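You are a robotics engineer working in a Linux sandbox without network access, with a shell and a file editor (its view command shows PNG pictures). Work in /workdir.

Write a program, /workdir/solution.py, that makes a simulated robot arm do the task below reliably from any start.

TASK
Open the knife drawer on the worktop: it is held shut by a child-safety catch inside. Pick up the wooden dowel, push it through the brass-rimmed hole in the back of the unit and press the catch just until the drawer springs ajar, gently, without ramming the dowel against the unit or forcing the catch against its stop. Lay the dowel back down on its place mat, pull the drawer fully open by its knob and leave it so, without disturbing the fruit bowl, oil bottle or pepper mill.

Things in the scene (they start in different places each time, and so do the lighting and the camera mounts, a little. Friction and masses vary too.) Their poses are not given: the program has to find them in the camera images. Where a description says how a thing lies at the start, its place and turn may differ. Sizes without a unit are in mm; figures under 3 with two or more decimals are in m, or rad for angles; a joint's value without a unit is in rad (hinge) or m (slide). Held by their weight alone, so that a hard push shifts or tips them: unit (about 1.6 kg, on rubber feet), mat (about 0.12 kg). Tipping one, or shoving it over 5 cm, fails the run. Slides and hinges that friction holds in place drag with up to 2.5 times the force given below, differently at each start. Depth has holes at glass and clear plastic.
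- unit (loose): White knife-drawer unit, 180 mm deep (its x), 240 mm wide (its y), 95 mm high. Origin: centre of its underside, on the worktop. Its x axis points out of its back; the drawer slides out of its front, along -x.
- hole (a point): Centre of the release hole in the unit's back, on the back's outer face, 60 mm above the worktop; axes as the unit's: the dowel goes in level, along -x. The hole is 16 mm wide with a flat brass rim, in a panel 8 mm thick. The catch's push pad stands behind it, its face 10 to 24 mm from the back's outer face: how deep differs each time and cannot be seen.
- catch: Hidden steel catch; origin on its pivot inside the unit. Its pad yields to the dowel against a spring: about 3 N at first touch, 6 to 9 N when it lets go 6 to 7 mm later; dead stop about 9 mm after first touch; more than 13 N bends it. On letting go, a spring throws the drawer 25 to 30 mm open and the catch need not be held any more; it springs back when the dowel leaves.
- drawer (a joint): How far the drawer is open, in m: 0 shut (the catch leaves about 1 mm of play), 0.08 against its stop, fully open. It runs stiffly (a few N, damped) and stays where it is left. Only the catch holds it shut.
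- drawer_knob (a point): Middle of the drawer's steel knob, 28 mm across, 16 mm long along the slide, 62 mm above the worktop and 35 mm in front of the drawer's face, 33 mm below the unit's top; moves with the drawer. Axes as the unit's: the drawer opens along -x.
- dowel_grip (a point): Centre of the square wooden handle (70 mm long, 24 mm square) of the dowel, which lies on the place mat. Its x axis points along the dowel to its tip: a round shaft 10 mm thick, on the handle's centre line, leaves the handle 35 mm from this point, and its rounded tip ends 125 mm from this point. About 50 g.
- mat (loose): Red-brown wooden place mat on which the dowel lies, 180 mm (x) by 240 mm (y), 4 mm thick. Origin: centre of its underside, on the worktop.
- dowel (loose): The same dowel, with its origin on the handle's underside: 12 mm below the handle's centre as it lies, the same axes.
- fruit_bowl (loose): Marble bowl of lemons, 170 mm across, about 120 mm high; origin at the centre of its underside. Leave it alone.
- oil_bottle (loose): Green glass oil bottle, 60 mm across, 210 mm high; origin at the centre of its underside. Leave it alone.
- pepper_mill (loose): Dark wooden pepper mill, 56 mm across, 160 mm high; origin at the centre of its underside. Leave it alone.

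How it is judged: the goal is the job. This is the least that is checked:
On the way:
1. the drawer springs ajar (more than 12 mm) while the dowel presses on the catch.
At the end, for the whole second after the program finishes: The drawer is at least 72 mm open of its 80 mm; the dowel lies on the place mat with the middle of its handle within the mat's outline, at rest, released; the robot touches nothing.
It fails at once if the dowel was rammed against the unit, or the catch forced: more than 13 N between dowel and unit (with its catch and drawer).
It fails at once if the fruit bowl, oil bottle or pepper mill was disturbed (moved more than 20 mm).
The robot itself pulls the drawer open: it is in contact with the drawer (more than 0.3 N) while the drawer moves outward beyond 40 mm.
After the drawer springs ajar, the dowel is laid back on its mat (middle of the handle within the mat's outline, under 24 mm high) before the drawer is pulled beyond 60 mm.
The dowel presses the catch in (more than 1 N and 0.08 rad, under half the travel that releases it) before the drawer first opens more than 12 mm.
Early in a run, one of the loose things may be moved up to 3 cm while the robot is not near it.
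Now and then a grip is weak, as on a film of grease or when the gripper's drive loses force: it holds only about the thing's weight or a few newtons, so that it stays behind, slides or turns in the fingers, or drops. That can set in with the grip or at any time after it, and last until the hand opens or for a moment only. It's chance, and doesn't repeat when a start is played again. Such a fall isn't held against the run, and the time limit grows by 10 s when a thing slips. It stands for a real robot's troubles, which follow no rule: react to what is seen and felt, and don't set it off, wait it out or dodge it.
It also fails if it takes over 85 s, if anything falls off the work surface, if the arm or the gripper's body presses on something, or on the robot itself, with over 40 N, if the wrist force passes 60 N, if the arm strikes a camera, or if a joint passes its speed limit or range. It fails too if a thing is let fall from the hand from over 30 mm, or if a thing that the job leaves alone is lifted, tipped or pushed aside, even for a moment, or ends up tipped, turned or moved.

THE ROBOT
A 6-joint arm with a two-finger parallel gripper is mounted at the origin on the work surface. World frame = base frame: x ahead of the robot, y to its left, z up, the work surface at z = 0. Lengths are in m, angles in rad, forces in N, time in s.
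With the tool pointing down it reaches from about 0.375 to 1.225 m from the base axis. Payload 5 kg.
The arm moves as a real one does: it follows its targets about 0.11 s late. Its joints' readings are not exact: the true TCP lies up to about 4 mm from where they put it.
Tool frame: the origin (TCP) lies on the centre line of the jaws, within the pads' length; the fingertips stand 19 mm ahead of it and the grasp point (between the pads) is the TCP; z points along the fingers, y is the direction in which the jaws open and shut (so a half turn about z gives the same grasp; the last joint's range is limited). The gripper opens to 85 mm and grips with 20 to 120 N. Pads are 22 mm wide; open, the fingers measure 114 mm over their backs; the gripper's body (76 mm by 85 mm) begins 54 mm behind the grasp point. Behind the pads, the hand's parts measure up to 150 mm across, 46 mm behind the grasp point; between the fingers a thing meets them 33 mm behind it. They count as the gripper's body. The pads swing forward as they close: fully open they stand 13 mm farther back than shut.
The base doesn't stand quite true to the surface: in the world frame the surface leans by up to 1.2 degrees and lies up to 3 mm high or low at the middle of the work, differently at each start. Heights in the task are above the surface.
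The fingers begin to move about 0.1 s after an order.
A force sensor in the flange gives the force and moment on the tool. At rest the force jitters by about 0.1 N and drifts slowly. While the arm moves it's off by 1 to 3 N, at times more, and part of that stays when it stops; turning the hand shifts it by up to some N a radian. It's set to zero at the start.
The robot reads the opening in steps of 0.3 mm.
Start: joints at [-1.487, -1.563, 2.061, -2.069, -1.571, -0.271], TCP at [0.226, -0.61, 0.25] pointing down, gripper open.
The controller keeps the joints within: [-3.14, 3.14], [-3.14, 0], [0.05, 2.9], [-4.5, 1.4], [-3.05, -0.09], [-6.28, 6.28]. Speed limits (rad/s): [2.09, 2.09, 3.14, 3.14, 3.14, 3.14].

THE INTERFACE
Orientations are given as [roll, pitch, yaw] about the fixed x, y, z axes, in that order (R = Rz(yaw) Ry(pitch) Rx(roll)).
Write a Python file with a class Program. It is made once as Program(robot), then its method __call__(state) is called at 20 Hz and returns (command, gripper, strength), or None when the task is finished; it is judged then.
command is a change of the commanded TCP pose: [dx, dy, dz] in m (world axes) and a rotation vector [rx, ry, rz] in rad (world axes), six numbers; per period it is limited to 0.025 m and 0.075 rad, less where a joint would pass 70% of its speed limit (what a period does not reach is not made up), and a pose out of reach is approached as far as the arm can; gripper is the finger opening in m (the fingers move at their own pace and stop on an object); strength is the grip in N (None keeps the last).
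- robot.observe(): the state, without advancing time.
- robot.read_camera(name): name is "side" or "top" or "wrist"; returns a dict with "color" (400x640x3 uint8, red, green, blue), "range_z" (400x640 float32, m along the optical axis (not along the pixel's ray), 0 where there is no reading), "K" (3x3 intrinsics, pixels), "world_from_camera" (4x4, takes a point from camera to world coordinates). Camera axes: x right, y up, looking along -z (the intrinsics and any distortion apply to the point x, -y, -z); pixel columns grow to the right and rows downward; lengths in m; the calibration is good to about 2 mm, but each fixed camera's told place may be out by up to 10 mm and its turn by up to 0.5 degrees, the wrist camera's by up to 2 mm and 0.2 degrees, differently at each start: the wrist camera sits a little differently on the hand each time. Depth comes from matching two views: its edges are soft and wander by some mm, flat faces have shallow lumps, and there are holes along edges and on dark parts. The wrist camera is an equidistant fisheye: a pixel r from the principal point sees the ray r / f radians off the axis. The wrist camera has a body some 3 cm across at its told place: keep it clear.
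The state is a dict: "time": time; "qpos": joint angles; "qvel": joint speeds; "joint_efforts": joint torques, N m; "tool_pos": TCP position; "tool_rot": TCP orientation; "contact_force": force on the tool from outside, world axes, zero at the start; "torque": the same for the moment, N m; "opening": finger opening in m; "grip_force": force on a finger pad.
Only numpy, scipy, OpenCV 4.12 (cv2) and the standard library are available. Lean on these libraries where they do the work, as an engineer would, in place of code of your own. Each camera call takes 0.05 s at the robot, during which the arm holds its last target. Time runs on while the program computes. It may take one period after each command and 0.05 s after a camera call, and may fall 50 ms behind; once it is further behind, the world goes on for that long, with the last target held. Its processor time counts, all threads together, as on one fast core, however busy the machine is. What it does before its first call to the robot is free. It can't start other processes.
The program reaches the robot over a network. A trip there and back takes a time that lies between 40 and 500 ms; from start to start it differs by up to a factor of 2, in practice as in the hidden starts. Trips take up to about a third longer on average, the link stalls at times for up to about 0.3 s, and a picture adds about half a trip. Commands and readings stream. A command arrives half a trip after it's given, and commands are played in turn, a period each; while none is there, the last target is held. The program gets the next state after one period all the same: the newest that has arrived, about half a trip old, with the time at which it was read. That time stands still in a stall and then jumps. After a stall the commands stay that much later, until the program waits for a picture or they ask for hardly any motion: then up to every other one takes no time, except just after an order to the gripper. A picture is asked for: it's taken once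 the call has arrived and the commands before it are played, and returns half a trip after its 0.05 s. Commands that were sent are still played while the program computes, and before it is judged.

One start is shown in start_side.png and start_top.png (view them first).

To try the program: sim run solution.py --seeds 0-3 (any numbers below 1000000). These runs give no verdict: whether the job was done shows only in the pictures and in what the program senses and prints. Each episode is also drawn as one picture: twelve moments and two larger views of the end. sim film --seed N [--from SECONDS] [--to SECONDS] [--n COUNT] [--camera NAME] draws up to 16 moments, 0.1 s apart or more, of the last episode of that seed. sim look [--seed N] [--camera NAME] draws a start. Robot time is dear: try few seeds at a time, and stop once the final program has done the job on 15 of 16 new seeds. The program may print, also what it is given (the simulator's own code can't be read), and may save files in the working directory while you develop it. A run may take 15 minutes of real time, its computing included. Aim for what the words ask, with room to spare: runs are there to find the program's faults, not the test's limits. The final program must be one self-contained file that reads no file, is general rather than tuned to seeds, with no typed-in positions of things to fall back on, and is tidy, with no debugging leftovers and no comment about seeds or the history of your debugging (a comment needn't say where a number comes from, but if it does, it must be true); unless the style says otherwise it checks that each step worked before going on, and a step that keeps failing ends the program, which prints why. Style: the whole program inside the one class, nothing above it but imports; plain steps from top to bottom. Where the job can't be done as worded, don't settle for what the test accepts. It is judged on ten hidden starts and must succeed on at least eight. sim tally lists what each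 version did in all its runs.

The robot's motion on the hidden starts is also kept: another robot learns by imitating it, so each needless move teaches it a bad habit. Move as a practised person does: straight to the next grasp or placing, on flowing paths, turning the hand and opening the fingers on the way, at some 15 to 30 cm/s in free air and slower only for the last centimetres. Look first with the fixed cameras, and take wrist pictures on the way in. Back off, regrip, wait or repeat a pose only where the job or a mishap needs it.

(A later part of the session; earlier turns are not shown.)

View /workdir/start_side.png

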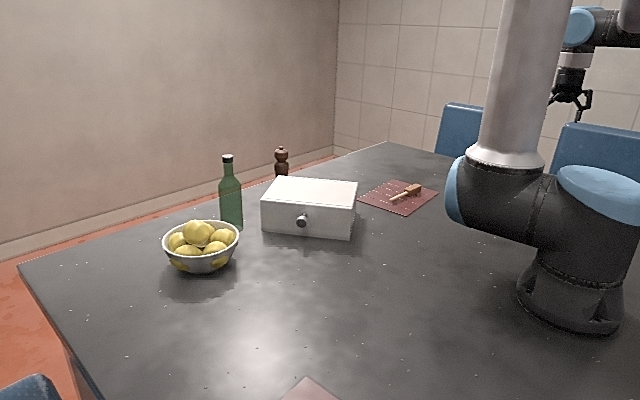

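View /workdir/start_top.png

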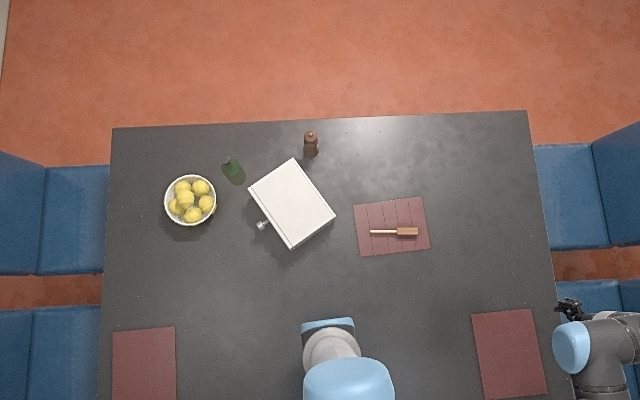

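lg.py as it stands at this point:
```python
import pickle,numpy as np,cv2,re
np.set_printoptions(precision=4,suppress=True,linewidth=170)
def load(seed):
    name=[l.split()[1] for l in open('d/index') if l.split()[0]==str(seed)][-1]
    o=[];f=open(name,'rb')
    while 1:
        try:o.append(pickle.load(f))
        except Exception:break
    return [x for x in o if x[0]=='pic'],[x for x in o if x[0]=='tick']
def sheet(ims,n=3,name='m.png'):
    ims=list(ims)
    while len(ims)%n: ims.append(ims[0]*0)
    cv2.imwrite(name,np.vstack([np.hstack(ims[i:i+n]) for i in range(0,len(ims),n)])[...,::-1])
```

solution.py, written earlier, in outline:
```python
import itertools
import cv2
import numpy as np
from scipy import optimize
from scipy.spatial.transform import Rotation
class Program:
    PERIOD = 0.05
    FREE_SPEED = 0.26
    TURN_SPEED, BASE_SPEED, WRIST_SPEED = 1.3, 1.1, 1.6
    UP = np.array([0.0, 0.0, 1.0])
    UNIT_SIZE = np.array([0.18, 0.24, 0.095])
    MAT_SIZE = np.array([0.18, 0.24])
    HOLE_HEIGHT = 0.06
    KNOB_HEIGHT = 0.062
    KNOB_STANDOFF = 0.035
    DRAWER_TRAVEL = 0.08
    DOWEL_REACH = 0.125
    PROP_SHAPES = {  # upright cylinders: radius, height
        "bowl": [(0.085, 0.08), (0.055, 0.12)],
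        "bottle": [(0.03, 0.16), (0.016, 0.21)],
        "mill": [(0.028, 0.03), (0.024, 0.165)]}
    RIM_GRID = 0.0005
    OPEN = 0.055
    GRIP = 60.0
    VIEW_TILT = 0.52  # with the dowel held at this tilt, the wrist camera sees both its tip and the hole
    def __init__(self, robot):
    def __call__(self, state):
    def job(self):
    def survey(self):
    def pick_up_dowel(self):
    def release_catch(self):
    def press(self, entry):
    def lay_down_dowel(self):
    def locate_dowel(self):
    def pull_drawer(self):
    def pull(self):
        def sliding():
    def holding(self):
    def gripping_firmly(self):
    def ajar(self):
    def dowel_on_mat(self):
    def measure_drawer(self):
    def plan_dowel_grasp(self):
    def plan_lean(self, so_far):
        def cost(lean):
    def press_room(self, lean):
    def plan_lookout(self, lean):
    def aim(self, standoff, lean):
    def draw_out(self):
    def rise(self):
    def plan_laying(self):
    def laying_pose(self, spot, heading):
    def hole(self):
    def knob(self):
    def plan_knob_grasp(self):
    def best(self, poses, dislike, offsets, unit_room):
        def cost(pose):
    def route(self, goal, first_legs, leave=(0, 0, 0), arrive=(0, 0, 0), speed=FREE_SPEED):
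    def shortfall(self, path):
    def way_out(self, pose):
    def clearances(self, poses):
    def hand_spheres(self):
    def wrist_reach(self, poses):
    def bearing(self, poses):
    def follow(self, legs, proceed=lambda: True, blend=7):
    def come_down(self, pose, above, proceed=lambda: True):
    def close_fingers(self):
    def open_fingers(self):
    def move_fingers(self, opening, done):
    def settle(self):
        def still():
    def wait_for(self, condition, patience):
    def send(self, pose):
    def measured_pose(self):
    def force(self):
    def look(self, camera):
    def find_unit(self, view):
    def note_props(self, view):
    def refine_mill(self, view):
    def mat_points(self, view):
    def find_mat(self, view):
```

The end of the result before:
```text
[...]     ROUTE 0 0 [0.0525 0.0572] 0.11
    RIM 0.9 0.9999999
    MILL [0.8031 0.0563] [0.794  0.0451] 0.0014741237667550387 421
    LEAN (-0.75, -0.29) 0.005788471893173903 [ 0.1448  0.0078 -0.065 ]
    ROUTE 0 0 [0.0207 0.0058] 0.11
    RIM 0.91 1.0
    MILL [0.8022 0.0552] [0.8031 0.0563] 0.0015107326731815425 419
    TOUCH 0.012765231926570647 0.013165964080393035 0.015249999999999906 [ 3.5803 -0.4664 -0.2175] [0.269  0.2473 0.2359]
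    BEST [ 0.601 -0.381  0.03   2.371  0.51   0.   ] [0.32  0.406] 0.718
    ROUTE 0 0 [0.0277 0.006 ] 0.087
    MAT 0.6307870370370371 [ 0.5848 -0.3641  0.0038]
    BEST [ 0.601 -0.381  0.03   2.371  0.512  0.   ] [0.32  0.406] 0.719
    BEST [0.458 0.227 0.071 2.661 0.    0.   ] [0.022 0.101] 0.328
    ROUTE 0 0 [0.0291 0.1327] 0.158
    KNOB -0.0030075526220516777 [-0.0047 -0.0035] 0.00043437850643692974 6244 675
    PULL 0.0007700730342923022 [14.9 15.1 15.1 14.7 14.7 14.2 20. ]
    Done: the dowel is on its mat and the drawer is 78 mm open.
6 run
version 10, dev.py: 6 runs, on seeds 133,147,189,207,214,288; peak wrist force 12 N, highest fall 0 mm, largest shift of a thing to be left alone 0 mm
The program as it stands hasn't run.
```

```bash
cd /workdir; cat > a.py <<'E'
from lg import *
from solution import Program
def mk(x):
    class Rb:
        def read_camera(s,n): return dict(x[2])
        def observe(s): return x[3]
    g=Program(Rb());g.__dict__.update(x[4]);return g,g.look(x[1])
ims=[]
for s in (147,133,189):
    p,t=load(s);w=[x for x in p if x[1]=='wrist']
    for x in (w[1],w[-3],w[-2]):
        g,v=mk(x);g.refine_mat(v);red,green,blue=v['rgb'];m=(abs(v["height"]) < 0.01) & (red - 2 * green + blue > 0.06 * red + 2) & (green < 1.12 * blue)
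        im=v['color'].copy();im[m,1]=200
        L=(v['points']-g.mat)@g.turned(g.mat_heading);d=g.box_distance(L[...,:2],g.MAT_SIZE/2);im[(abs(d)<.001)&(abs(L[...,2])<.01)]=(0,0,255);ims.append(im)
sheet(ims)
E
python3 a.py
```

View /workdir/m.png

```text
MAT 0.44155092592592593 [ 0.5783 -0.2835  0.0007]
MAT 0.6151620370370371 [ 0.582  -0.2681  0.0021]
MAT 0.6423611111111112 [ 0.582  -0.2681  0.0019]
MAT 0.5896990740740741 [ 0.4128 -0.2944  0.0031]
MAT 0.703125 [ 0.3946 -0.2774  0.0058]
MAT 0.6574074074074074 [ 0.3946 -0.2774  0.0057]
MAT 0.6313657407407407 [ 0.3649 -0.3646  0.0075]
MAT 0.6006944444444444 [ 0.3599 -0.3637  0.0076]
MAT 0.6597222222222222 [ 0.3608 -0.3588  0.0076]
```

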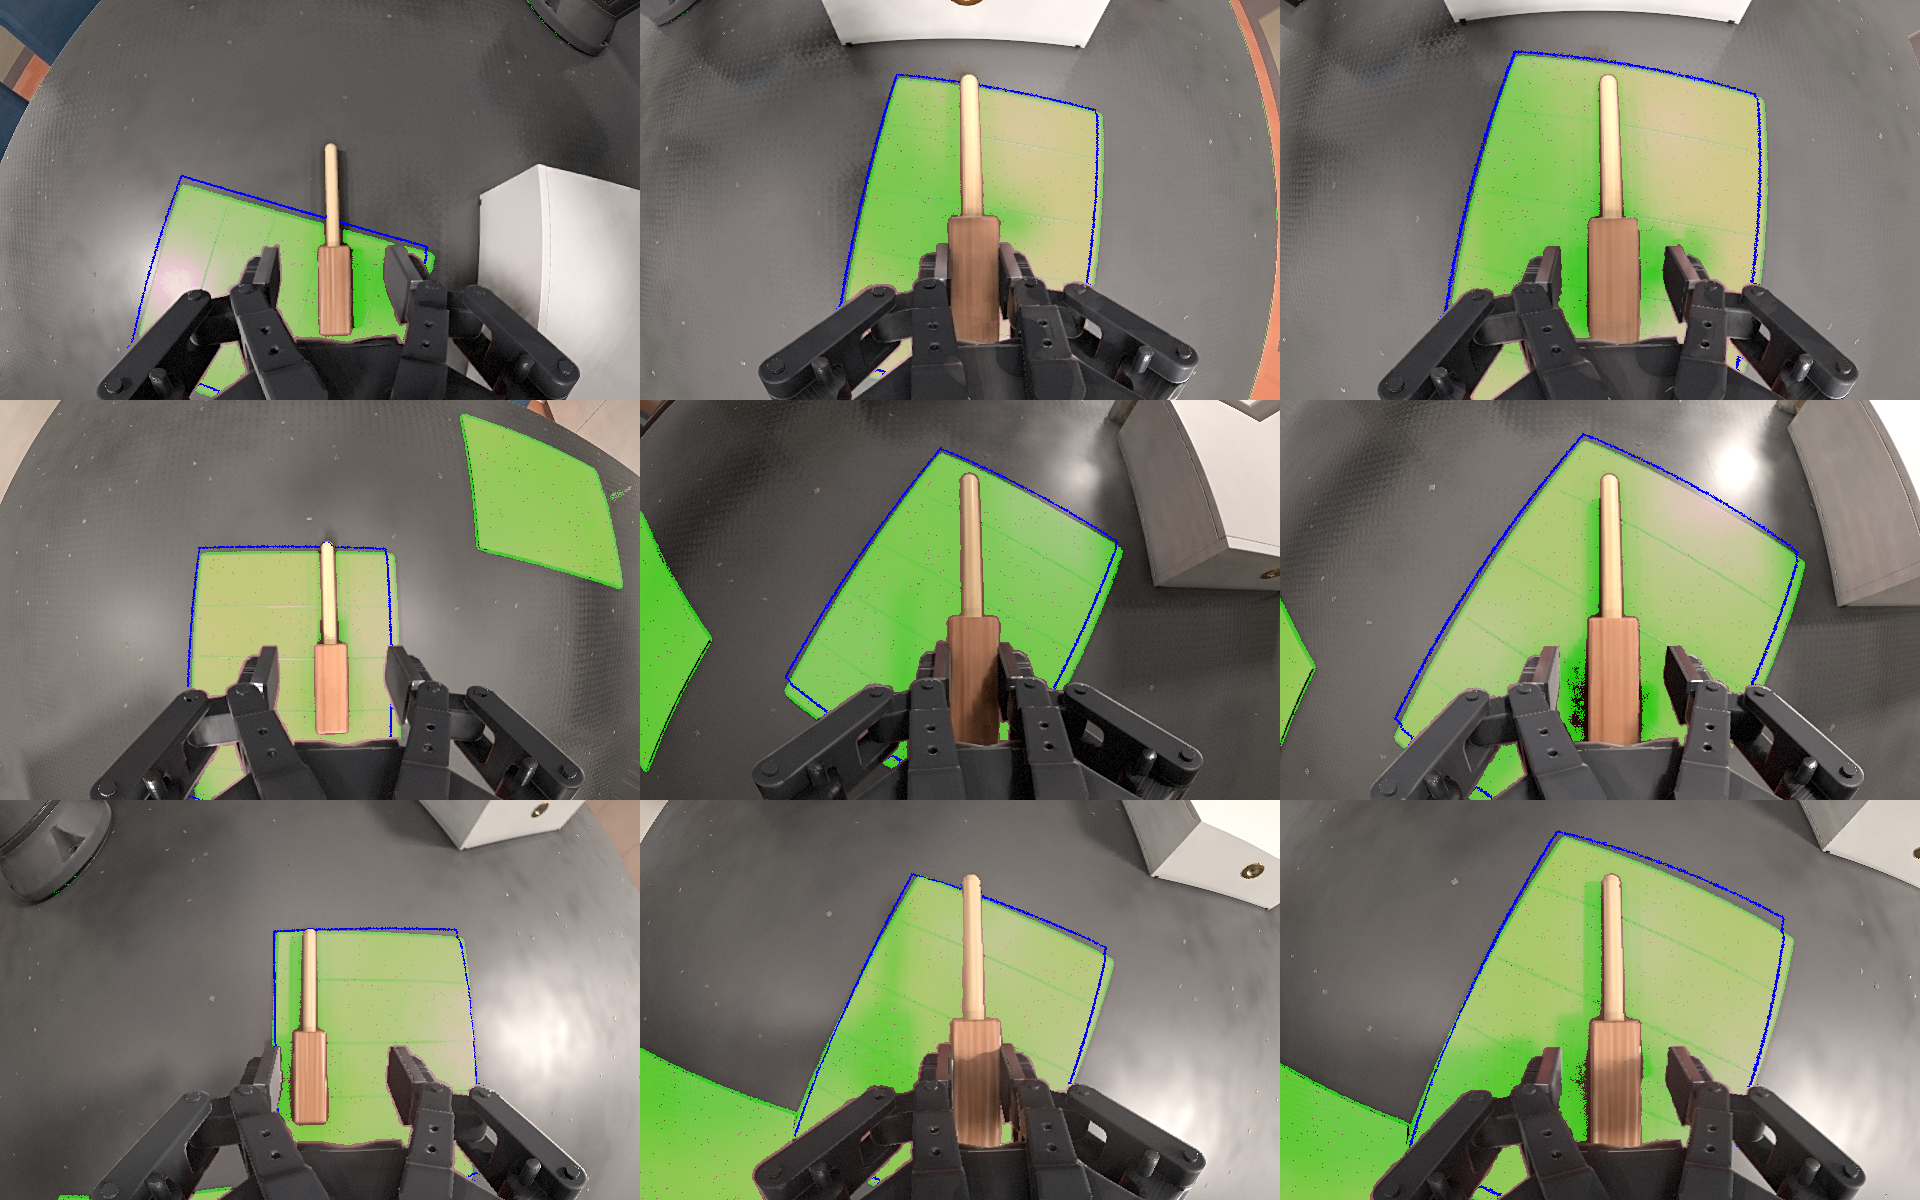

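```bash
cd /workdir; cp solution.py debug_version.py; python3 - <<'E'
import re
s=open('solution.py').read()
s=re.sub(r'''^ *(b = min\(poses.*)?print\(["'](TOUCH|STEP|PULL|BEST|ROUTE|LEAN|SETTLE|UNIT|MILL|MAT|DOWEL|HELD|HOLE|RIM|KNOB)["'].*\n''','',s,flags=re.M)
open('solution.py','w').write(s)
E
cat -n solution.py; awk 'length>120{print FILENAME": "FNR": "length}' solution.py
```

```text
     1	import itertools
     2	
     3	import cv2
     4	import numpy as np
     5	from scipy import optimize
     6	from scipy.spatial.transform import Rotation
     7	
     8	
     9	class Program:
    10	    """Releases the knife drawer's catch with the dowel, lays the dowel back and opens the drawer.
    11	
    12	    Places are in the worktop frame: the world frame, levelled to the worktop. A hand pose is
    13	    [x, y, z, heading, tilt, roll]. The hand frame has its x towards the wrist camera and its z up
    14	    along the hand; tilt swings the fingers forward, roll turns the hand about its level heading.
    15	    """
    16	
    17	    PERIOD = 0.05
    18	    FREE_SPEED = 0.26
    19	    TURN_SPEED, BASE_SPEED, WRIST_SPEED = 1.3, 1.1, 1.6
    20	    UP = np.array([0.0, 0.0, 1.0])
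    21	
    22	    UNIT_SIZE = np.array([0.18, 0.24, 0.095])
    23	    MAT_SIZE = np.array([0.18, 0.24])
    24	    HOLE_HEIGHT = 0.06
    25	    KNOB_HEIGHT = 0.062
    26	    KNOB_STANDOFF = 0.035
    27	    DRAWER_TRAVEL = 0.08
    28	    DOWEL_REACH = 0.125
    29	    PROP_SHAPES = {  # upright cylinders: radius, height
    30	        "bowl": [(0.085, 0.08), (0.055, 0.12)],
    31	        "bottle": [(0.03, 0.16), (0.016, 0.21)],
    32	        "mill": [(0.028, 0.03), (0.024, 0.165)]}
    33	
    34	    RIM_GRID = 0.0005
    35	    OPEN = 0.055
    36	    GRIP = 60.0
    37	    VIEW_TILT = 0.52  # with the dowel held at this tilt, the wrist camera sees both its tip and the hole
    38	
    39	    def __init__(self, robot):
    40	        self.robot = robot
    41	        self.level, self.origin = np.eye(3), np.zeros(3)
    42	        self.opening = self.OPEN
    43	        self.rays = {}
    44	        self.props = {}
    45	        self.held = None  # the dowel in the hand frame: [x, y, z of the handle's centre, heading, pitch]
    46	        self.drawer = 0.0
    47	        self.unit = None
    48	        self.rim_seen = self.hole_blocked = False
    49	        self.slide_frame = self.shut_face = None
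    50	        self.steps = self.job()
    51	
    52	    def __call__(self, state):
    53	        self.state = state
    54	        try:
    55	            return next(self.steps, None)
    56	        except RuntimeError as why:
    57	            print("Stopped:", why)
    58	            return None
    59	
    60	    # ---------------------------------------------------------------- the job
    61	
    62	    def job(self):
    63	        self.survey()
    64	        for _ in range(8):
    65	            yield from self.pick_up_dowel()
    66	            if self.holding() and not self.ajar():
    67	                yield from self.release_catch()
    68	            if self.holding():
    69	                yield from self.lay_down_dowel()
    70	            if self.held is not None and not self.holding():
    71	                print("The dowel has slipped from the hand.")
    72	                yield from self.wait_for(lambda: False, 0.4)  # for it to stop tumbling
    73	            yield from self.open_fingers()
    74	            if self.hole_blocked:
    75	                raise RuntimeError("the hole can't be reached without touching what stands behind the unit")
    76	            yield from self.locate_dowel()
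    77	            if self.shut_face is not None:
    78	                self.measure_drawer()
    79	            if self.ajar() and self.dowel_on_mat():
    80	                break
    81	        else:
    82	            raise RuntimeError("the dowel won't stay on its mat" if self.ajar() else "the catch could not be released")
    83	        for _ in range(4):
    84	            yield from self.pull_drawer()
    85	            self.measure_drawer()
    86	            if self.drawer > self.DRAWER_TRAVEL - 0.004:
    87	                print(f"Done: the dowel is on its mat and the drawer is {self.drawer * 1000:.0f} mm open.")
    88	                return
    89	            print(f"The drawer is only {self.drawer * 1000:.0f} mm open.")
    90	        raise RuntimeError("the drawer won't open fully")
    91	
    92	    def survey(self):
    93	        """Finds the worktop and everything on it with the top camera, and notes where the wrist camera sits."""
    94	        view = self.look("top")
    95	        self.find_unit(view)
    96	        if self.unit is None:
    97	            raise RuntimeError("the drawer unit is not in sight")
    98	        slope_x, slope_y, _ = view["worktop"]
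    99	        self.level = Rotation.align_vectors([[-slope_x, -slope_y, 1]], [self.UP])[0].as_matrix()
   100	        self.origin = self.unit - self.level @ self.unit
   101	        self.pose = self.home = self.measured_pose()
   102	        self.note_props(view)
   103	        if len(self.props) < len(self.PROP_SHAPES):
   104	            self.note_props(self.look("side"))
   105	        self.dowel = self.find_dowel(view)
   106	        if self.dowel is None:
   107	            raise RuntimeError("the dowel is not in sight")
   108	        self.find_mat(view)
   109	        view, hand = self.look("wrist"), self.axes(self.pose)
   110	        self.camera_axes, self.camera_place = hand.T @ view["axes"], (view["eye"] - self.pose[:3]) @ hand
   111	
   112	    def pick_up_dowel(self):
   113	        grasp = self.plan_dowel_grasp()
   114	        astray = grasp - self.pose
   115	        if np.hypot(*astray[:2]) > 0.012 or np.any(abs(astray[3:]) > 0.15):
   116	            hover = self.shifted(grasp, 0.09 * self.UP)
   117	            yield from self.follow(self.route(hover, self.rise(), arrive=0.03 * self.UP))
   118	            view = self.look("wrist")
   119	            self.refine_mat(view)
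   120	            self.dowel = self.find_dowel(view)
   121	            if self.dowel is None:
   122	                print("The dowel is not where it was seen.")
   123	                return
   124	            grasp = self.plan_dowel_grasp()
   125	        yield from self.come_down(grasp, self.UP)
   126	        yield from self.close_fingers()
   127	        if self.gripping_firmly():
   128	            self.held = np.r_[(self.dowel[:3] - grasp[:3]) @ self.axes(grasp), 0, self.dowel[4] - grasp[4]]
   129	        else:
   130	            print("No firm grip on the dowel.")
   131	
   132	    def release_catch(self):
   133	        """Brings the tip before the hole, lines it up by the wrist camera and presses."""
   134	        as_taken = self.held.copy()
   135	        lean = self.plan_lean((0, 0))
   136	        legs = self.route(self.plan_lookout(lean), self.draw_out(), leave=0.05 * self.UP)
   137	        for look in range(4):
   138	            if not (yield from self.follow(legs, self.gripping_firmly)):
   139	                print("The grip on the dowel has given way.")
   140	                return
   141	            view = self.look("wrist")
   142	            self.rim_seen |= self.find_hole(view)
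   143	            self.refine_mill(view)
   144	            if not self.find_held_dowel(view) or np.any(abs(self.held - as_taken) > [0.012, 0.005, 0.008, 1, 0.15]):
   145	                print("The dowel has shifted in the hand.")
   146	                return
   147	            if self.rim_seen and look > 0:
   148	                break
   149	            lean = self.plan_lean(lean)
   150	            if self.rim_seen and self.press_room(lean) < 0.002:
   151	                self.hole_blocked = True
   152	                return
   153	            legs = self.route(self.aim(0.022, lean), [], speed=0.15)
   154	        else:
   155	            raise RuntimeError("the hole is not in sight")
   156	        if self.shut_face is None:
   157	            self.shut_face = self.find_drawer_face()
   158	        yield from self.settle()
   159	        legs = [(self.aim(0.014, lean), 0.06), (self.aim(0.0025, lean), 0.04)]
   160	        if (yield from self.follow(legs, self.gripping_firmly, blend=5)):
   161	            yield from self.press(self.aim(0.0, lean))
   162	        if not self.ajar():
   163	            print("The catch has not let go." if self.gripping_firmly() else "The grip on the dowel has given way.")
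   164	
   165	    def press(self, entry):
   166	        """Feels for the catch's pad, then presses on in small steps until the drawer is seen to jump."""
   167	        inward = self.turned(entry[3])[:, 0]
   168	        target = free = (self.pose - entry)[:3] @ inward
   169	        forces = []
   170	        for _ in range(200):
   171	            depth = (self.measured_pose() - entry)[:3] @ inward
   172	            forces.append(self.force())
   173	            rest = np.median(forces[-12:-2] or forces, axis=0)
   174	            felt = self.force() - rest
   175	            if -felt @ inward > 2.0:
   176	                break
   177	            if np.linalg.norm(felt) > 4.0 or depth > 0.028 or not self.gripping_firmly():
   178	                return
   179	            # The target never leads the last reading by more than could do harm there.
   180	            speed, lead = (0.005, 0.0015) if target < 0.003 else (0.012, 0.004)
   181	            free, target = depth, max(target, min(target + speed * self.PERIOD, depth + lead))
   182	            yield self.send(self.shifted(entry, inward * target))
   183	        if depth < 0.006:
   184	            return
   185	        target = max(target, free + 0.0065)
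   186	        legs = [(self.shifted(entry, inward * target), 0.01)]
   187	        while (yield from self.follow(legs, lambda: (rest - self.force()) @ inward < 10.0, blend=1)):
   188	            self.measure_drawer()
   189	            target += 0.0005
   190	            if self.drawer > 0.005 or target > depth + 0.009:
   191	                break
   192	            legs = [(self.shifted(entry, inward * target), 0.005)]
   193	        for _ in range(3):
   194	            if 0.005 < self.drawer < 0.015:
   195	                self.measure_drawer()
   196	
   197	    def lay_down_dowel(self):
   198	        """Lays the dowel mid-mat; or straight back where it lay, if the grip gave way as it was lifted."""
   199	        put_back = np.linalg.norm(self.pose[:3] - self.dowel[:3]) < 0.08 and not self.draw_out()
   200	        if not put_back:
   201	            hover = self.shifted(self.plan_laying(), 0.05 * self.UP)
   202	            yield from self.follow(self.route(hover, self.draw_out(), arrive=0.02 * self.UP), self.holding)
   203	        if self.holding():
   204	            view = self.look("wrist")
   205	            self.refine_mat(view)
   206	            self.find_held_dowel(view)
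   207	            if put_back:
   208	                laid = self.laying_pose(self.dowel[:3] - 0.012 * self.UP, self.dowel[3])
   209	            else:
   210	                laid = self.plan_laying()
   211	            yield from self.come_down(laid, self.UP, self.holding)
   212	
   213	    def locate_dowel(self):
   214	        """Looks for the dowel from where the hand is; failing that, with the arm out of the way."""
   215	        for camera in ("wrist", "top", "side"):
   216	            self.dowel = self.find_dowel(self.look(camera))
   217	            if self.dowel is not None:
   218	                return
   219	        yield from self.follow(self.route(self.home, self.rise(), leave=0.05 * self.UP))
   220	        self.dowel = self.find_dowel(self.look("top"))
   221	        if self.dowel is None:
   222	            raise RuntimeError("the dowel is lost from sight")
   223	
   224	    def pull_drawer(self):
   225	        grasp = self.plan_knob_grasp()
   226	        back = self.axes(grasp)[:, 2]
   227	        hover = self.shifted(grasp, 0.08 * back)
   228	        if np.linalg.norm((hover - self.pose)[:3]) > 0.02:
   229	            yield from self.follow(self.route(hover, self.rise(), leave=0.05 * self.UP, arrive=0.03 * back))
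   230	        grasp = self.shifted(grasp, self.find_knob(self.look("wrist")) - self.knob())
   231	        yield from self.come_down(grasp, back)
   232	        yield from self.close_fingers()
   233	        if self.gripping_firmly():
   234	            yield from self.pull()
   235	        yield from self.open_fingers()
   236	        yield from self.follow([(self.shifted(self.pose, 0.08 * back), 0.2)])
   237	
   238	    def pull(self):
   239	        """Draws the drawer out to where its stop should be, and on by small steps until the stop is felt."""
   240	        outward = -self.unit_axes()[:, 0]
   241	        end = self.shifted(self.pose, outward * (self.DRAWER_TRAVEL - self.drawer))
   242	        drags = []
   243	
   244	        def sliding():
   245	            if (end - self.measured_pose())[:3] @ outward < 0.015:
   246	                drags.append(-self.force() @ outward)
   247	            return self.gripping_firmly() and not (drags and drags[-1] > np.percentile(drags, 30) + 2.5)
   248	
   249	        legs = [(self.shifted(end, -0.005 * outward), 0.1), (self.shifted(end, 0.0008 * outward), 0.02)]
   250	        for _ in range(5):
   251	            if not (yield from self.follow(legs, sliding)):
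   252	                break
   253	            yield from self.wait_for(lambda: not sliding(), 0.2)
   254	            legs = [(self.shifted(self.pose, 0.0008 * outward), 0.02)]
   255	
   256	    # ---------------------------------------------------------------- checks
   257	
   258	    def holding(self):
   259	        return self.held is not None and self.state["opening"] > 0.02
   260	
   261	    def gripping_firmly(self):
   262	        return 0.018 < self.state["opening"] < 0.032 and self.state["grip_force"] > self.GRIP / 2
   263	
   264	    def ajar(self):
   265	        return self.drawer > 0.012
   266	
   267	    def dowel_on_mat(self):
   268	        offset = (self.dowel[:3] - self.mat) @ self.turned(self.mat_heading)
   269	        return np.all(abs(offset[:2]) < self.MAT_SIZE / 2 - 0.025) and offset[2] < 0.022 and abs(self.dowel[4]) < 0.1
   270	
   271	    def measure_drawer(self):
   272	        self.drawer = self.shut_face - self.find_drawer_face()
   273	
   274	    # ---------------------------------------------------------------- planning
   275	
   276	    def plan_dowel_grasp(self):
   277	        """Takes the handle near the dowel's balance point, tilted as far as the room allows."""
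   278	        axes = self.turned(*self.dowel[3:])
   279	        place = self.dowel[:3] + axes @ [0.005, 0, 0.013]
   280	        heading = self.unwound(self.dowel[3])
   281	        tilts = np.linspace(self.VIEW_TILT, min(0.16 + max(self.dowel[4], 0), self.VIEW_TILT), 4)
   282	        return self.best([np.r_[place, heading, tilt, 0] for tilt in tilts], lambda pose: -0.03 * pose[4],
   283	                         [np.zeros(3), 0.05 * self.UP], unit_room=0.03)
   284	
   285	    def plan_lean(self, so_far):
   286	        """The (roll, slant) at which to press. The shaft is round, so the hand can roll about it, away from
   287	        whatever stands behind the unit. Only where that is not enough does the dowel enter a little aslant."""
< truncated lines 288-588 >
..."rgb"]
   589	        return view["points"][(abs(view["height"]) < 0.01) & (red - 2 * green + blue > 0.06 * red + 2) & (green < 1.12 * blue)]
   590	
   591	    def find_mat(self, view):
   592	        """Of the red mats, the dowel's own is the one under its handle."""
   593	        points = self.mat_points(view)
   594	        points = points[np.linalg.norm(points - self.dowel[:3], axis=1) < np.linalg.norm(self.MAT_SIZE)]
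   595	        cover, self.mat, self.mat_heading = max(
   596	            (self.fit_mat(points, self.dowel[:3] * [1, 1, 0], heading, self.MAT_SIZE / 2)
   597	             for heading in np.radians(np.arange(0, 180, 5))), key=lambda fit: fit[0])
   598	        if cover < 0.4:
   599	            raise RuntimeError("the place mat is not in sight")
   600	
   601	    def refine_mat(self, view):
   602	        """Corrects the mat's place and height by as much of it as the wrist camera sees."""
   603	        points = self.mat_points(view)[::3]
   604	        cover, centre, _ = self.fit_mat(points, self.mat, self.mat_heading, np.array([0.05, 0.05]))
   605	        if cover > 0.2:
   606	            local = (points - centre) @ self.turned(self.mat_heading)
   607	            local = local[np.all(abs(local[:, :2]) < self.MAT_SIZE / 2 - 0.01, axis=1)]
   608	            self.mat = centre + self.UP * self.fit_plane(local, (0.005, 0.002))[2]
   609	
   610	    def fit_mat(self, points, around, heading, leeway):
   611	        """Slides the mat's outline from `around`, no further than need be, to take in most of the points.
   612	        Returns the share of it that they cover, its centre and its heading."""
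   613	        cell, axes = 0.005, self.turned(heading)
   614	        size, slack = np.round(self.MAT_SIZE / cell).astype(int), np.round(leeway / cell).astype(int)
   615	        grid = np.zeros(size + 2 * slack, "f4")
   616	        cells = np.floor(((points - around) @ axes)[:, :2] / cell + size / 2 + slack).astype(int)
   617	        grid[tuple(cells[np.all((cells >= 0) & (cells < grid.shape), axis=1)].T)] = 1
   618	        covers = cv2.matchTemplate(grid, np.ones(size, "f4"), cv2.TM_CCORR).ravel() / size.prod()
   619	        shifts = (np.indices(2 * slack + 1).reshape(2, -1).T - slack) * cell
   620	        best = np.argmax(covers - 0.3 * np.linalg.norm(shifts, axis=1))
   621	        return covers[best], around + axes @ np.r_[shifts[best], 0], heading
   622	
   623	    def wood(self, view):
   624	        red, green, blue = view["rgb"]
   625	        tinted = (green > 1.1 * blue) & (red > 1.15 * blue) & (red >= green)
   626	        return cv2.morphologyEx(tinted.astype("u1"), cv2.MORPH_CLOSE, np.ones((7, 7))) > 0
   627	
   628	    def off_edges(self, view):
   629	        return cv2.morphologyEx(cv2.medianBlur(view["range_z"], 3), cv2.MORPH_GRADIENT, np.ones((3, 3))) < 0.005
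   630	
   631	    def in_hand(self, view, points):
   632	        """Points of a wrist picture in the hand frame."""
   633	        return (points - view["eye"]) @ view["axes"] @ self.camera_axes.T + self.camera_place
   634	
   635	    def find_dowel(self, view):
   636	        """The dowel where it lies, as [x, y, z of the handle's centre, heading, pitch], or None."""
   637	        wood = self.wood(view) & (view["height"] > 0.01) & (view["height"] < 0.13)
   638	        for blob in self.blobs(view, wood, 60):
   639	            points = blob[::len(blob) // 300 + 1]
   640	            points = points[self.unit_distance(points) > 0.003]
   641	            if len(points) < 50:
   642	                continue
   643	            centre, heading, (width, length) = self.fit_oblong(points)
   644	            if not (0.1 < length < 0.2 and width < 0.05):
   645	                continue
   646	            fits = []
   647	            for way in (heading + np.pi / 2, heading - np.pi / 2):
   648	                ahead = self.turned(way)[:, 0]
   649	                handle = centre - ahead * (length / 2 - 0.035)
   650	                slope, top = np.polyfit((points - handle) @ ahead, points[:, 2], 1)
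   651	                fits.append(self.fit_dowel(points, np.r_[handle[:2], top - 0.01, way, np.arctan(slope)], 0.002))
   652	            dowel, misfit = min(fits, key=lambda fit: fit[1])
   653	            if misfit < 0.0032:
   654	                dowel[4] *= abs(dowel[4]) > 0.12
   655	                return dowel
   656	        return None
   657	
   658	    def find_held_dowel(self, view):
   659	        """Measures how the dowel sits in the hand. False if it can't be made out."""
   660	        points = view["points"][self.wood(view) & self.off_edges(view) & (view["height"] > 0.012)]
   661	        points = points[self.unit_distance(points) > 0.005]
   662	        if "mill" in self.props:
   663	            points = points[np.linalg.norm(points[:, :2] - self.props["mill"], axis=1) > 0.03]
   664	        points = self.in_hand(view, points)
   665	        points = points[(abs(points[:, 1]) < 0.016) & (np.linalg.norm(points, axis=1) < 0.16)]
   666	        if len(points) < 600:
   667	            return False
   668	        for sag, turn in ((0, 0), (0.014, 0), (0, -0.5), (0, 0.5), (0, -1.0)):
   669	            guess = np.r_[self.held[:3] - sag * self.UP, 0, self.held[4] + turn]
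   670	            held, misfit = self.fit_dowel(points[::len(points) // 800 + 1], guess, 0.001, heading_play=0.002)
   671	            local = (points - held[:3]) @ self.turned(*held[3:])
   672	            shaft = local[np.hypot(local[:, 1], local[:, 2]) < 0.0065, 0]
   673	            if misfit < 0.0018 and len(shaft) > 300:
   674	                end = np.percentile(shaft, 99.5) + 0.004  # the rounded end is lost with the edges
   675	                held[:3] += (end - self.DOWEL_REACH) * self.turned(*held[3:])[:, 0]
   676	                self.held = held
   677	                return True
   678	        return False
   679	
   680	    def fit_dowel(self, points, guess, scatter, heading_play=0.5):
   681	        """Fits the handle and shaft to surface points; returns the dowel and its mean misfit."""
   682	        def distances(dowel):
   683	            local = (points - dowel[:3]) @ self.turned(*dowel[3:])
   684	            to_handle = self.box_distance(local, [0.035, 0.012, 0.012])
   685	            local[:, 0] -= np.clip(local[:, 0], 0.03, self.DOWEL_REACH - 0.005)
   686	            return np.minimum(to_handle, np.linalg.norm(local, axis=1) - 0.005)
   687	        play = np.array([np.inf, np.inf, np.inf, heading_play, np.inf])
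   688	        fit = optimize.least_squares(distances, guess, bounds=(guess - play, guess + play), loss="cauchy",
   689	                                     f_scale=scatter, x_scale=[1, 1, 1, 10, 10], ftol=1e-4, max_nfev=20)
   690	        return fit.x, np.minimum(abs(fit.fun), 0.006).mean()
   691	
   692	    def find_hole(self, view):
   693	        """Fits the unit's back, then finds the brass rim on it. False if the rim is not made out."""
   694	        hole, axes = self.hole(), self.unit_axes()
   695	        local = (view["points"][::2, ::2].reshape(-1, 3) - hole) @ axes
   696	        local = local[(abs(local[:, 0]) < 0.06) & (abs(local[:, 1]) < 0.09) & (abs(local[:, 2] + 0.01) < 0.025)]
   697	        if len(local) < 300:
   698	            return False
   699	        across, up, out = self.fit_plane(local[:, [1, 2, 0]], (0.01, 0.004, 0.002, 0.0015))
   700	        self.unit_heading -= np.arctan(across)
   701	        y, z = np.meshgrid(np.arange(-0.08, 0.08, self.RIM_GRID), np.arange(-0.035, 0.035, self.RIM_GRID))
   702	        proud = 0.0005
   703	        rim = self.find_rim(view, np.dstack([across * y + up * z + out + proud, y, z]) @ axes.T + hole)
   704	        self.unit = self.unit + (hole + axes[:, 0] * out if rim is None else rim) - self.hole()
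   705	        return rim is not None
   706	
   707	    def find_rim(self, view, panel):
   708	        """The point of the grid `panel` about which the picture best shows a brass ring, or None."""
   709	        sight = (panel - view["eye"]) @ view["axes"]
   710	        aside = np.hypot(sight[..., 0], sight[..., 1])
   711	        scale = view["K"][0, 0] * np.arctan2(aside, -sight[..., 2]) / aside
   712	        pixels = (view["K"][:2, 2] + scale[..., None] * sight[..., :2] * [1, -1]).astype("f4")
   713	        red, _, blue = view["rgb"]
   714	        brass = cv2.remap(np.log(red + 5) - 1.3 * np.log(blue + 5), pixels, None, cv2.INTER_LINEAR, borderValue=np.nan)
   715	        depth = cv2.remap(cv2.medianBlur(view["range_z"], 3), pixels, None, cv2.INTER_NEAREST)
   716	        hidden = np.isnan(brass) | ((depth > 0) & (depth < -sight[..., 2] - 0.008))
   717	        seen = 1 - cv2.dilate(hidden.astype("f4"), np.ones((7, 7)))
   718	        brass = np.nan_to_num(brass - np.nanmedian(brass)) * seen
   719	
   720	        # Normalised correlation with the ring, over only what the dowel and the picture's edge leave in sight.
   721	        reach = 39
   722	        radius = np.hypot(*np.mgrid[-reach:reach + 1, -reach:reach + 1]) * self.RIM_GRID
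   723	        ring = ((radius > 0.0083) & (radius < 0.0158)).astype("f4")
   724	        count, total, squares = (cv2.matchTemplate(image, np.ones_like(ring), cv2.TM_CCORR)
   725	                                 for image in (seen, brass, brass ** 2))
   726	        ring_count, ring_total = (cv2.matchTemplate(image, ring, cv2.TM_CCORR) for image in (seen, brass))
   727	        count += 1
   728	        spread = (squares - total ** 2 / count) * (ring_count - ring_count ** 2 / count)
   729	        scores = (ring_total - total * ring_count / count) / np.sqrt(np.maximum(spread, 1))
   730	        _, score, _, (column, row) = cv2.minMaxLoc(scores * (ring_count > 0.4 * ring.sum()))
   731	        return panel[row + reach, column + reach] if score > 0.62 else None
   732	
   733	    def find_drawer_face(self):
   734	        """Where the side camera sees the drawer's face along the slide; only its changes are exact."""
   735	        view = self.look("side")
   736	        centre, axes = self.slide_frame = self.slide_frame or (self.unit * [1, 1, 0], self.unit_axes())
   737	        x, y, z = cv2.split(self.moved(view["points"], axes.T, -centre @ axes))
   738	        face = x[(abs(abs(y) - 0.06) < 0.03) & (abs(z - 0.055) < 0.02) & (abs(x + 0.13) < 0.075)]
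   739	        if len(face) < 50:
   740	            raise RuntimeError("the side camera can't see the drawer")
   741	        return np.median(face)
   742	
   743	    def find_knob(self, view):
   744	        """The knob's middle: along the slide from the drawer's face, across it from the knob's own surface."""
   745	        local = (view["points"].reshape(-1, 3) - self.knob()) @ self.unit_axes()
   746	        x, y, z = local.T
   747	        face = x[(abs(x - self.KNOB_STANDOFF) < 0.02) & (abs(y) < 0.1) & (abs(z) < 0.025)]
   748	        if len(face) < 200:
   749	            raise RuntimeError("the drawer's face is not where it should be")
   750	        along = np.median(face) - self.KNOB_STANDOFF
   751	        barrel = local[(abs(x - along) < 0.006) & (np.hypot(y, z) < 0.03), 1:]
   752	        if len(barrel) < 50:
   753	            raise RuntimeError("the knob is not in sight")
   754	        across, misfit = self.fit_circle(barrel, 0.014, [0, 0])
   755	        return self.knob() + self.unit_axes() @ np.r_[along, across]
   756	
   757	    # ---------------------------------------------------------------- geometry
   758	
   759	    def blobs(self, view, mask, least):
   760	        """The points of each connected patch of at least `least` pixels, largest first."""
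   761	        joined = cv2.morphologyEx(mask.astype("u1"), cv2.MORPH_CLOSE, np.ones((3, 3)))
   762	        _, labels, stats, _ = cv2.connectedComponentsWithStats(joined)
   763	        areas = stats[:, cv2.CC_STAT_AREA]
   764	        points, labels = view["points"][mask], labels[mask]
   765	        return [points[labels == i] for i in np.argsort(-areas) if i and areas[i] >= least]
   766	
   767	    def fit_oblong(self, points):
   768	        """Centre on the worktop, heading of the short side and [short, long] size of the outline."""
   769	        (x, y), size, degrees = cv2.minAreaRect(points[:, :2].astype("f4"))
   770	        return np.array([x, y, 0]), np.radians(degrees + 90 * (size[0] > size[1])), np.sort(size)
   771	
   772	    def fit_circle(self, points, radius, guess):
   773	        """The centre of a circle of known radius through the points, and their median misfit."""
   774	        fit = optimize.least_squares(lambda centre: np.linalg.norm(points - centre, axis=1) - radius, guess,
   775	                                     loss="soft_l1", f_scale=0.001)
   776	        return fit.x, np.median(abs(fit.fun))
   777	
   778	    def fit_plane(self, points, bands):
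   779	        """Fits z = a x + b y + c to the points within ever narrower bands of it."""
   780	        terms = np.c_[points[:, :2], np.ones(len(points))]
   781	        plane = np.array([0, 0, np.median(points[:, 2])])
   782	        for band in bands:
   783	            near = abs(terms @ plane - points[:, 2]) < band
   784	            plane = np.linalg.lstsq(terms[near], points[near, 2], rcond=None)[0]
   785	        return plane
   786	
   787	    def box_distance(self, points, half_size):
   788	        beyond = abs(points) - half_size
   789	        return np.linalg.norm(np.maximum(beyond, 0), axis=-1) + np.minimum(beyond.max(axis=-1), 0)
   790	
   791	    def unit_distance(self, points):
   792	        local = (points - self.unit) @ self.unit_axes() + [self.drawer / 2, 0, -self.UNIT_SIZE[2] / 2]
   793	        return self.box_distance(local, (self.UNIT_SIZE + [self.drawer, 0, 0]) / 2)
   794	
   795	    def held_points(self, along):
   796	        """Points of the held dowel's axis in the hand frame, `along` from the handle's centre."""
   797	        return self.held[:3] + np.multiply.outer(along, self.turned(*self.held[3:])[:, 0])
   798	
   799	    def unwound(self, heading):
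   800	        """The same heading, by the shortest turn that the last joint allows."""
   801	        choices = heading + 2 * np.pi * np.arange(-3, 4)
   802	        return min(choices[abs(choices) < 5.0], key=lambda choice: abs(choice - self.pose[3]))
   803	
   804	    def moved(self, points, axes, offset):
   805	        return cv2.transform(points, np.c_[axes, offset])
   806	
   807	    def shifted(self, pose, offset):
   808	        return pose + np.r_[offset, 0, 0, 0]
   809	
   810	    def turned(self, heading, pitch=0.0):
   811	        return Rotation.from_euler("ZY", [heading, -pitch]).as_matrix()
   812	
   813	    def unit_axes(self):
   814	        return self.turned(self.unit_heading)
   815	
   816	    def axes(self, pose):
   817	        return Rotation.from_euler("ZXY", pose[..., [3, 5, 4]] * [1, 1, -1]).as_matrix()
solution.py: 589: 127
```

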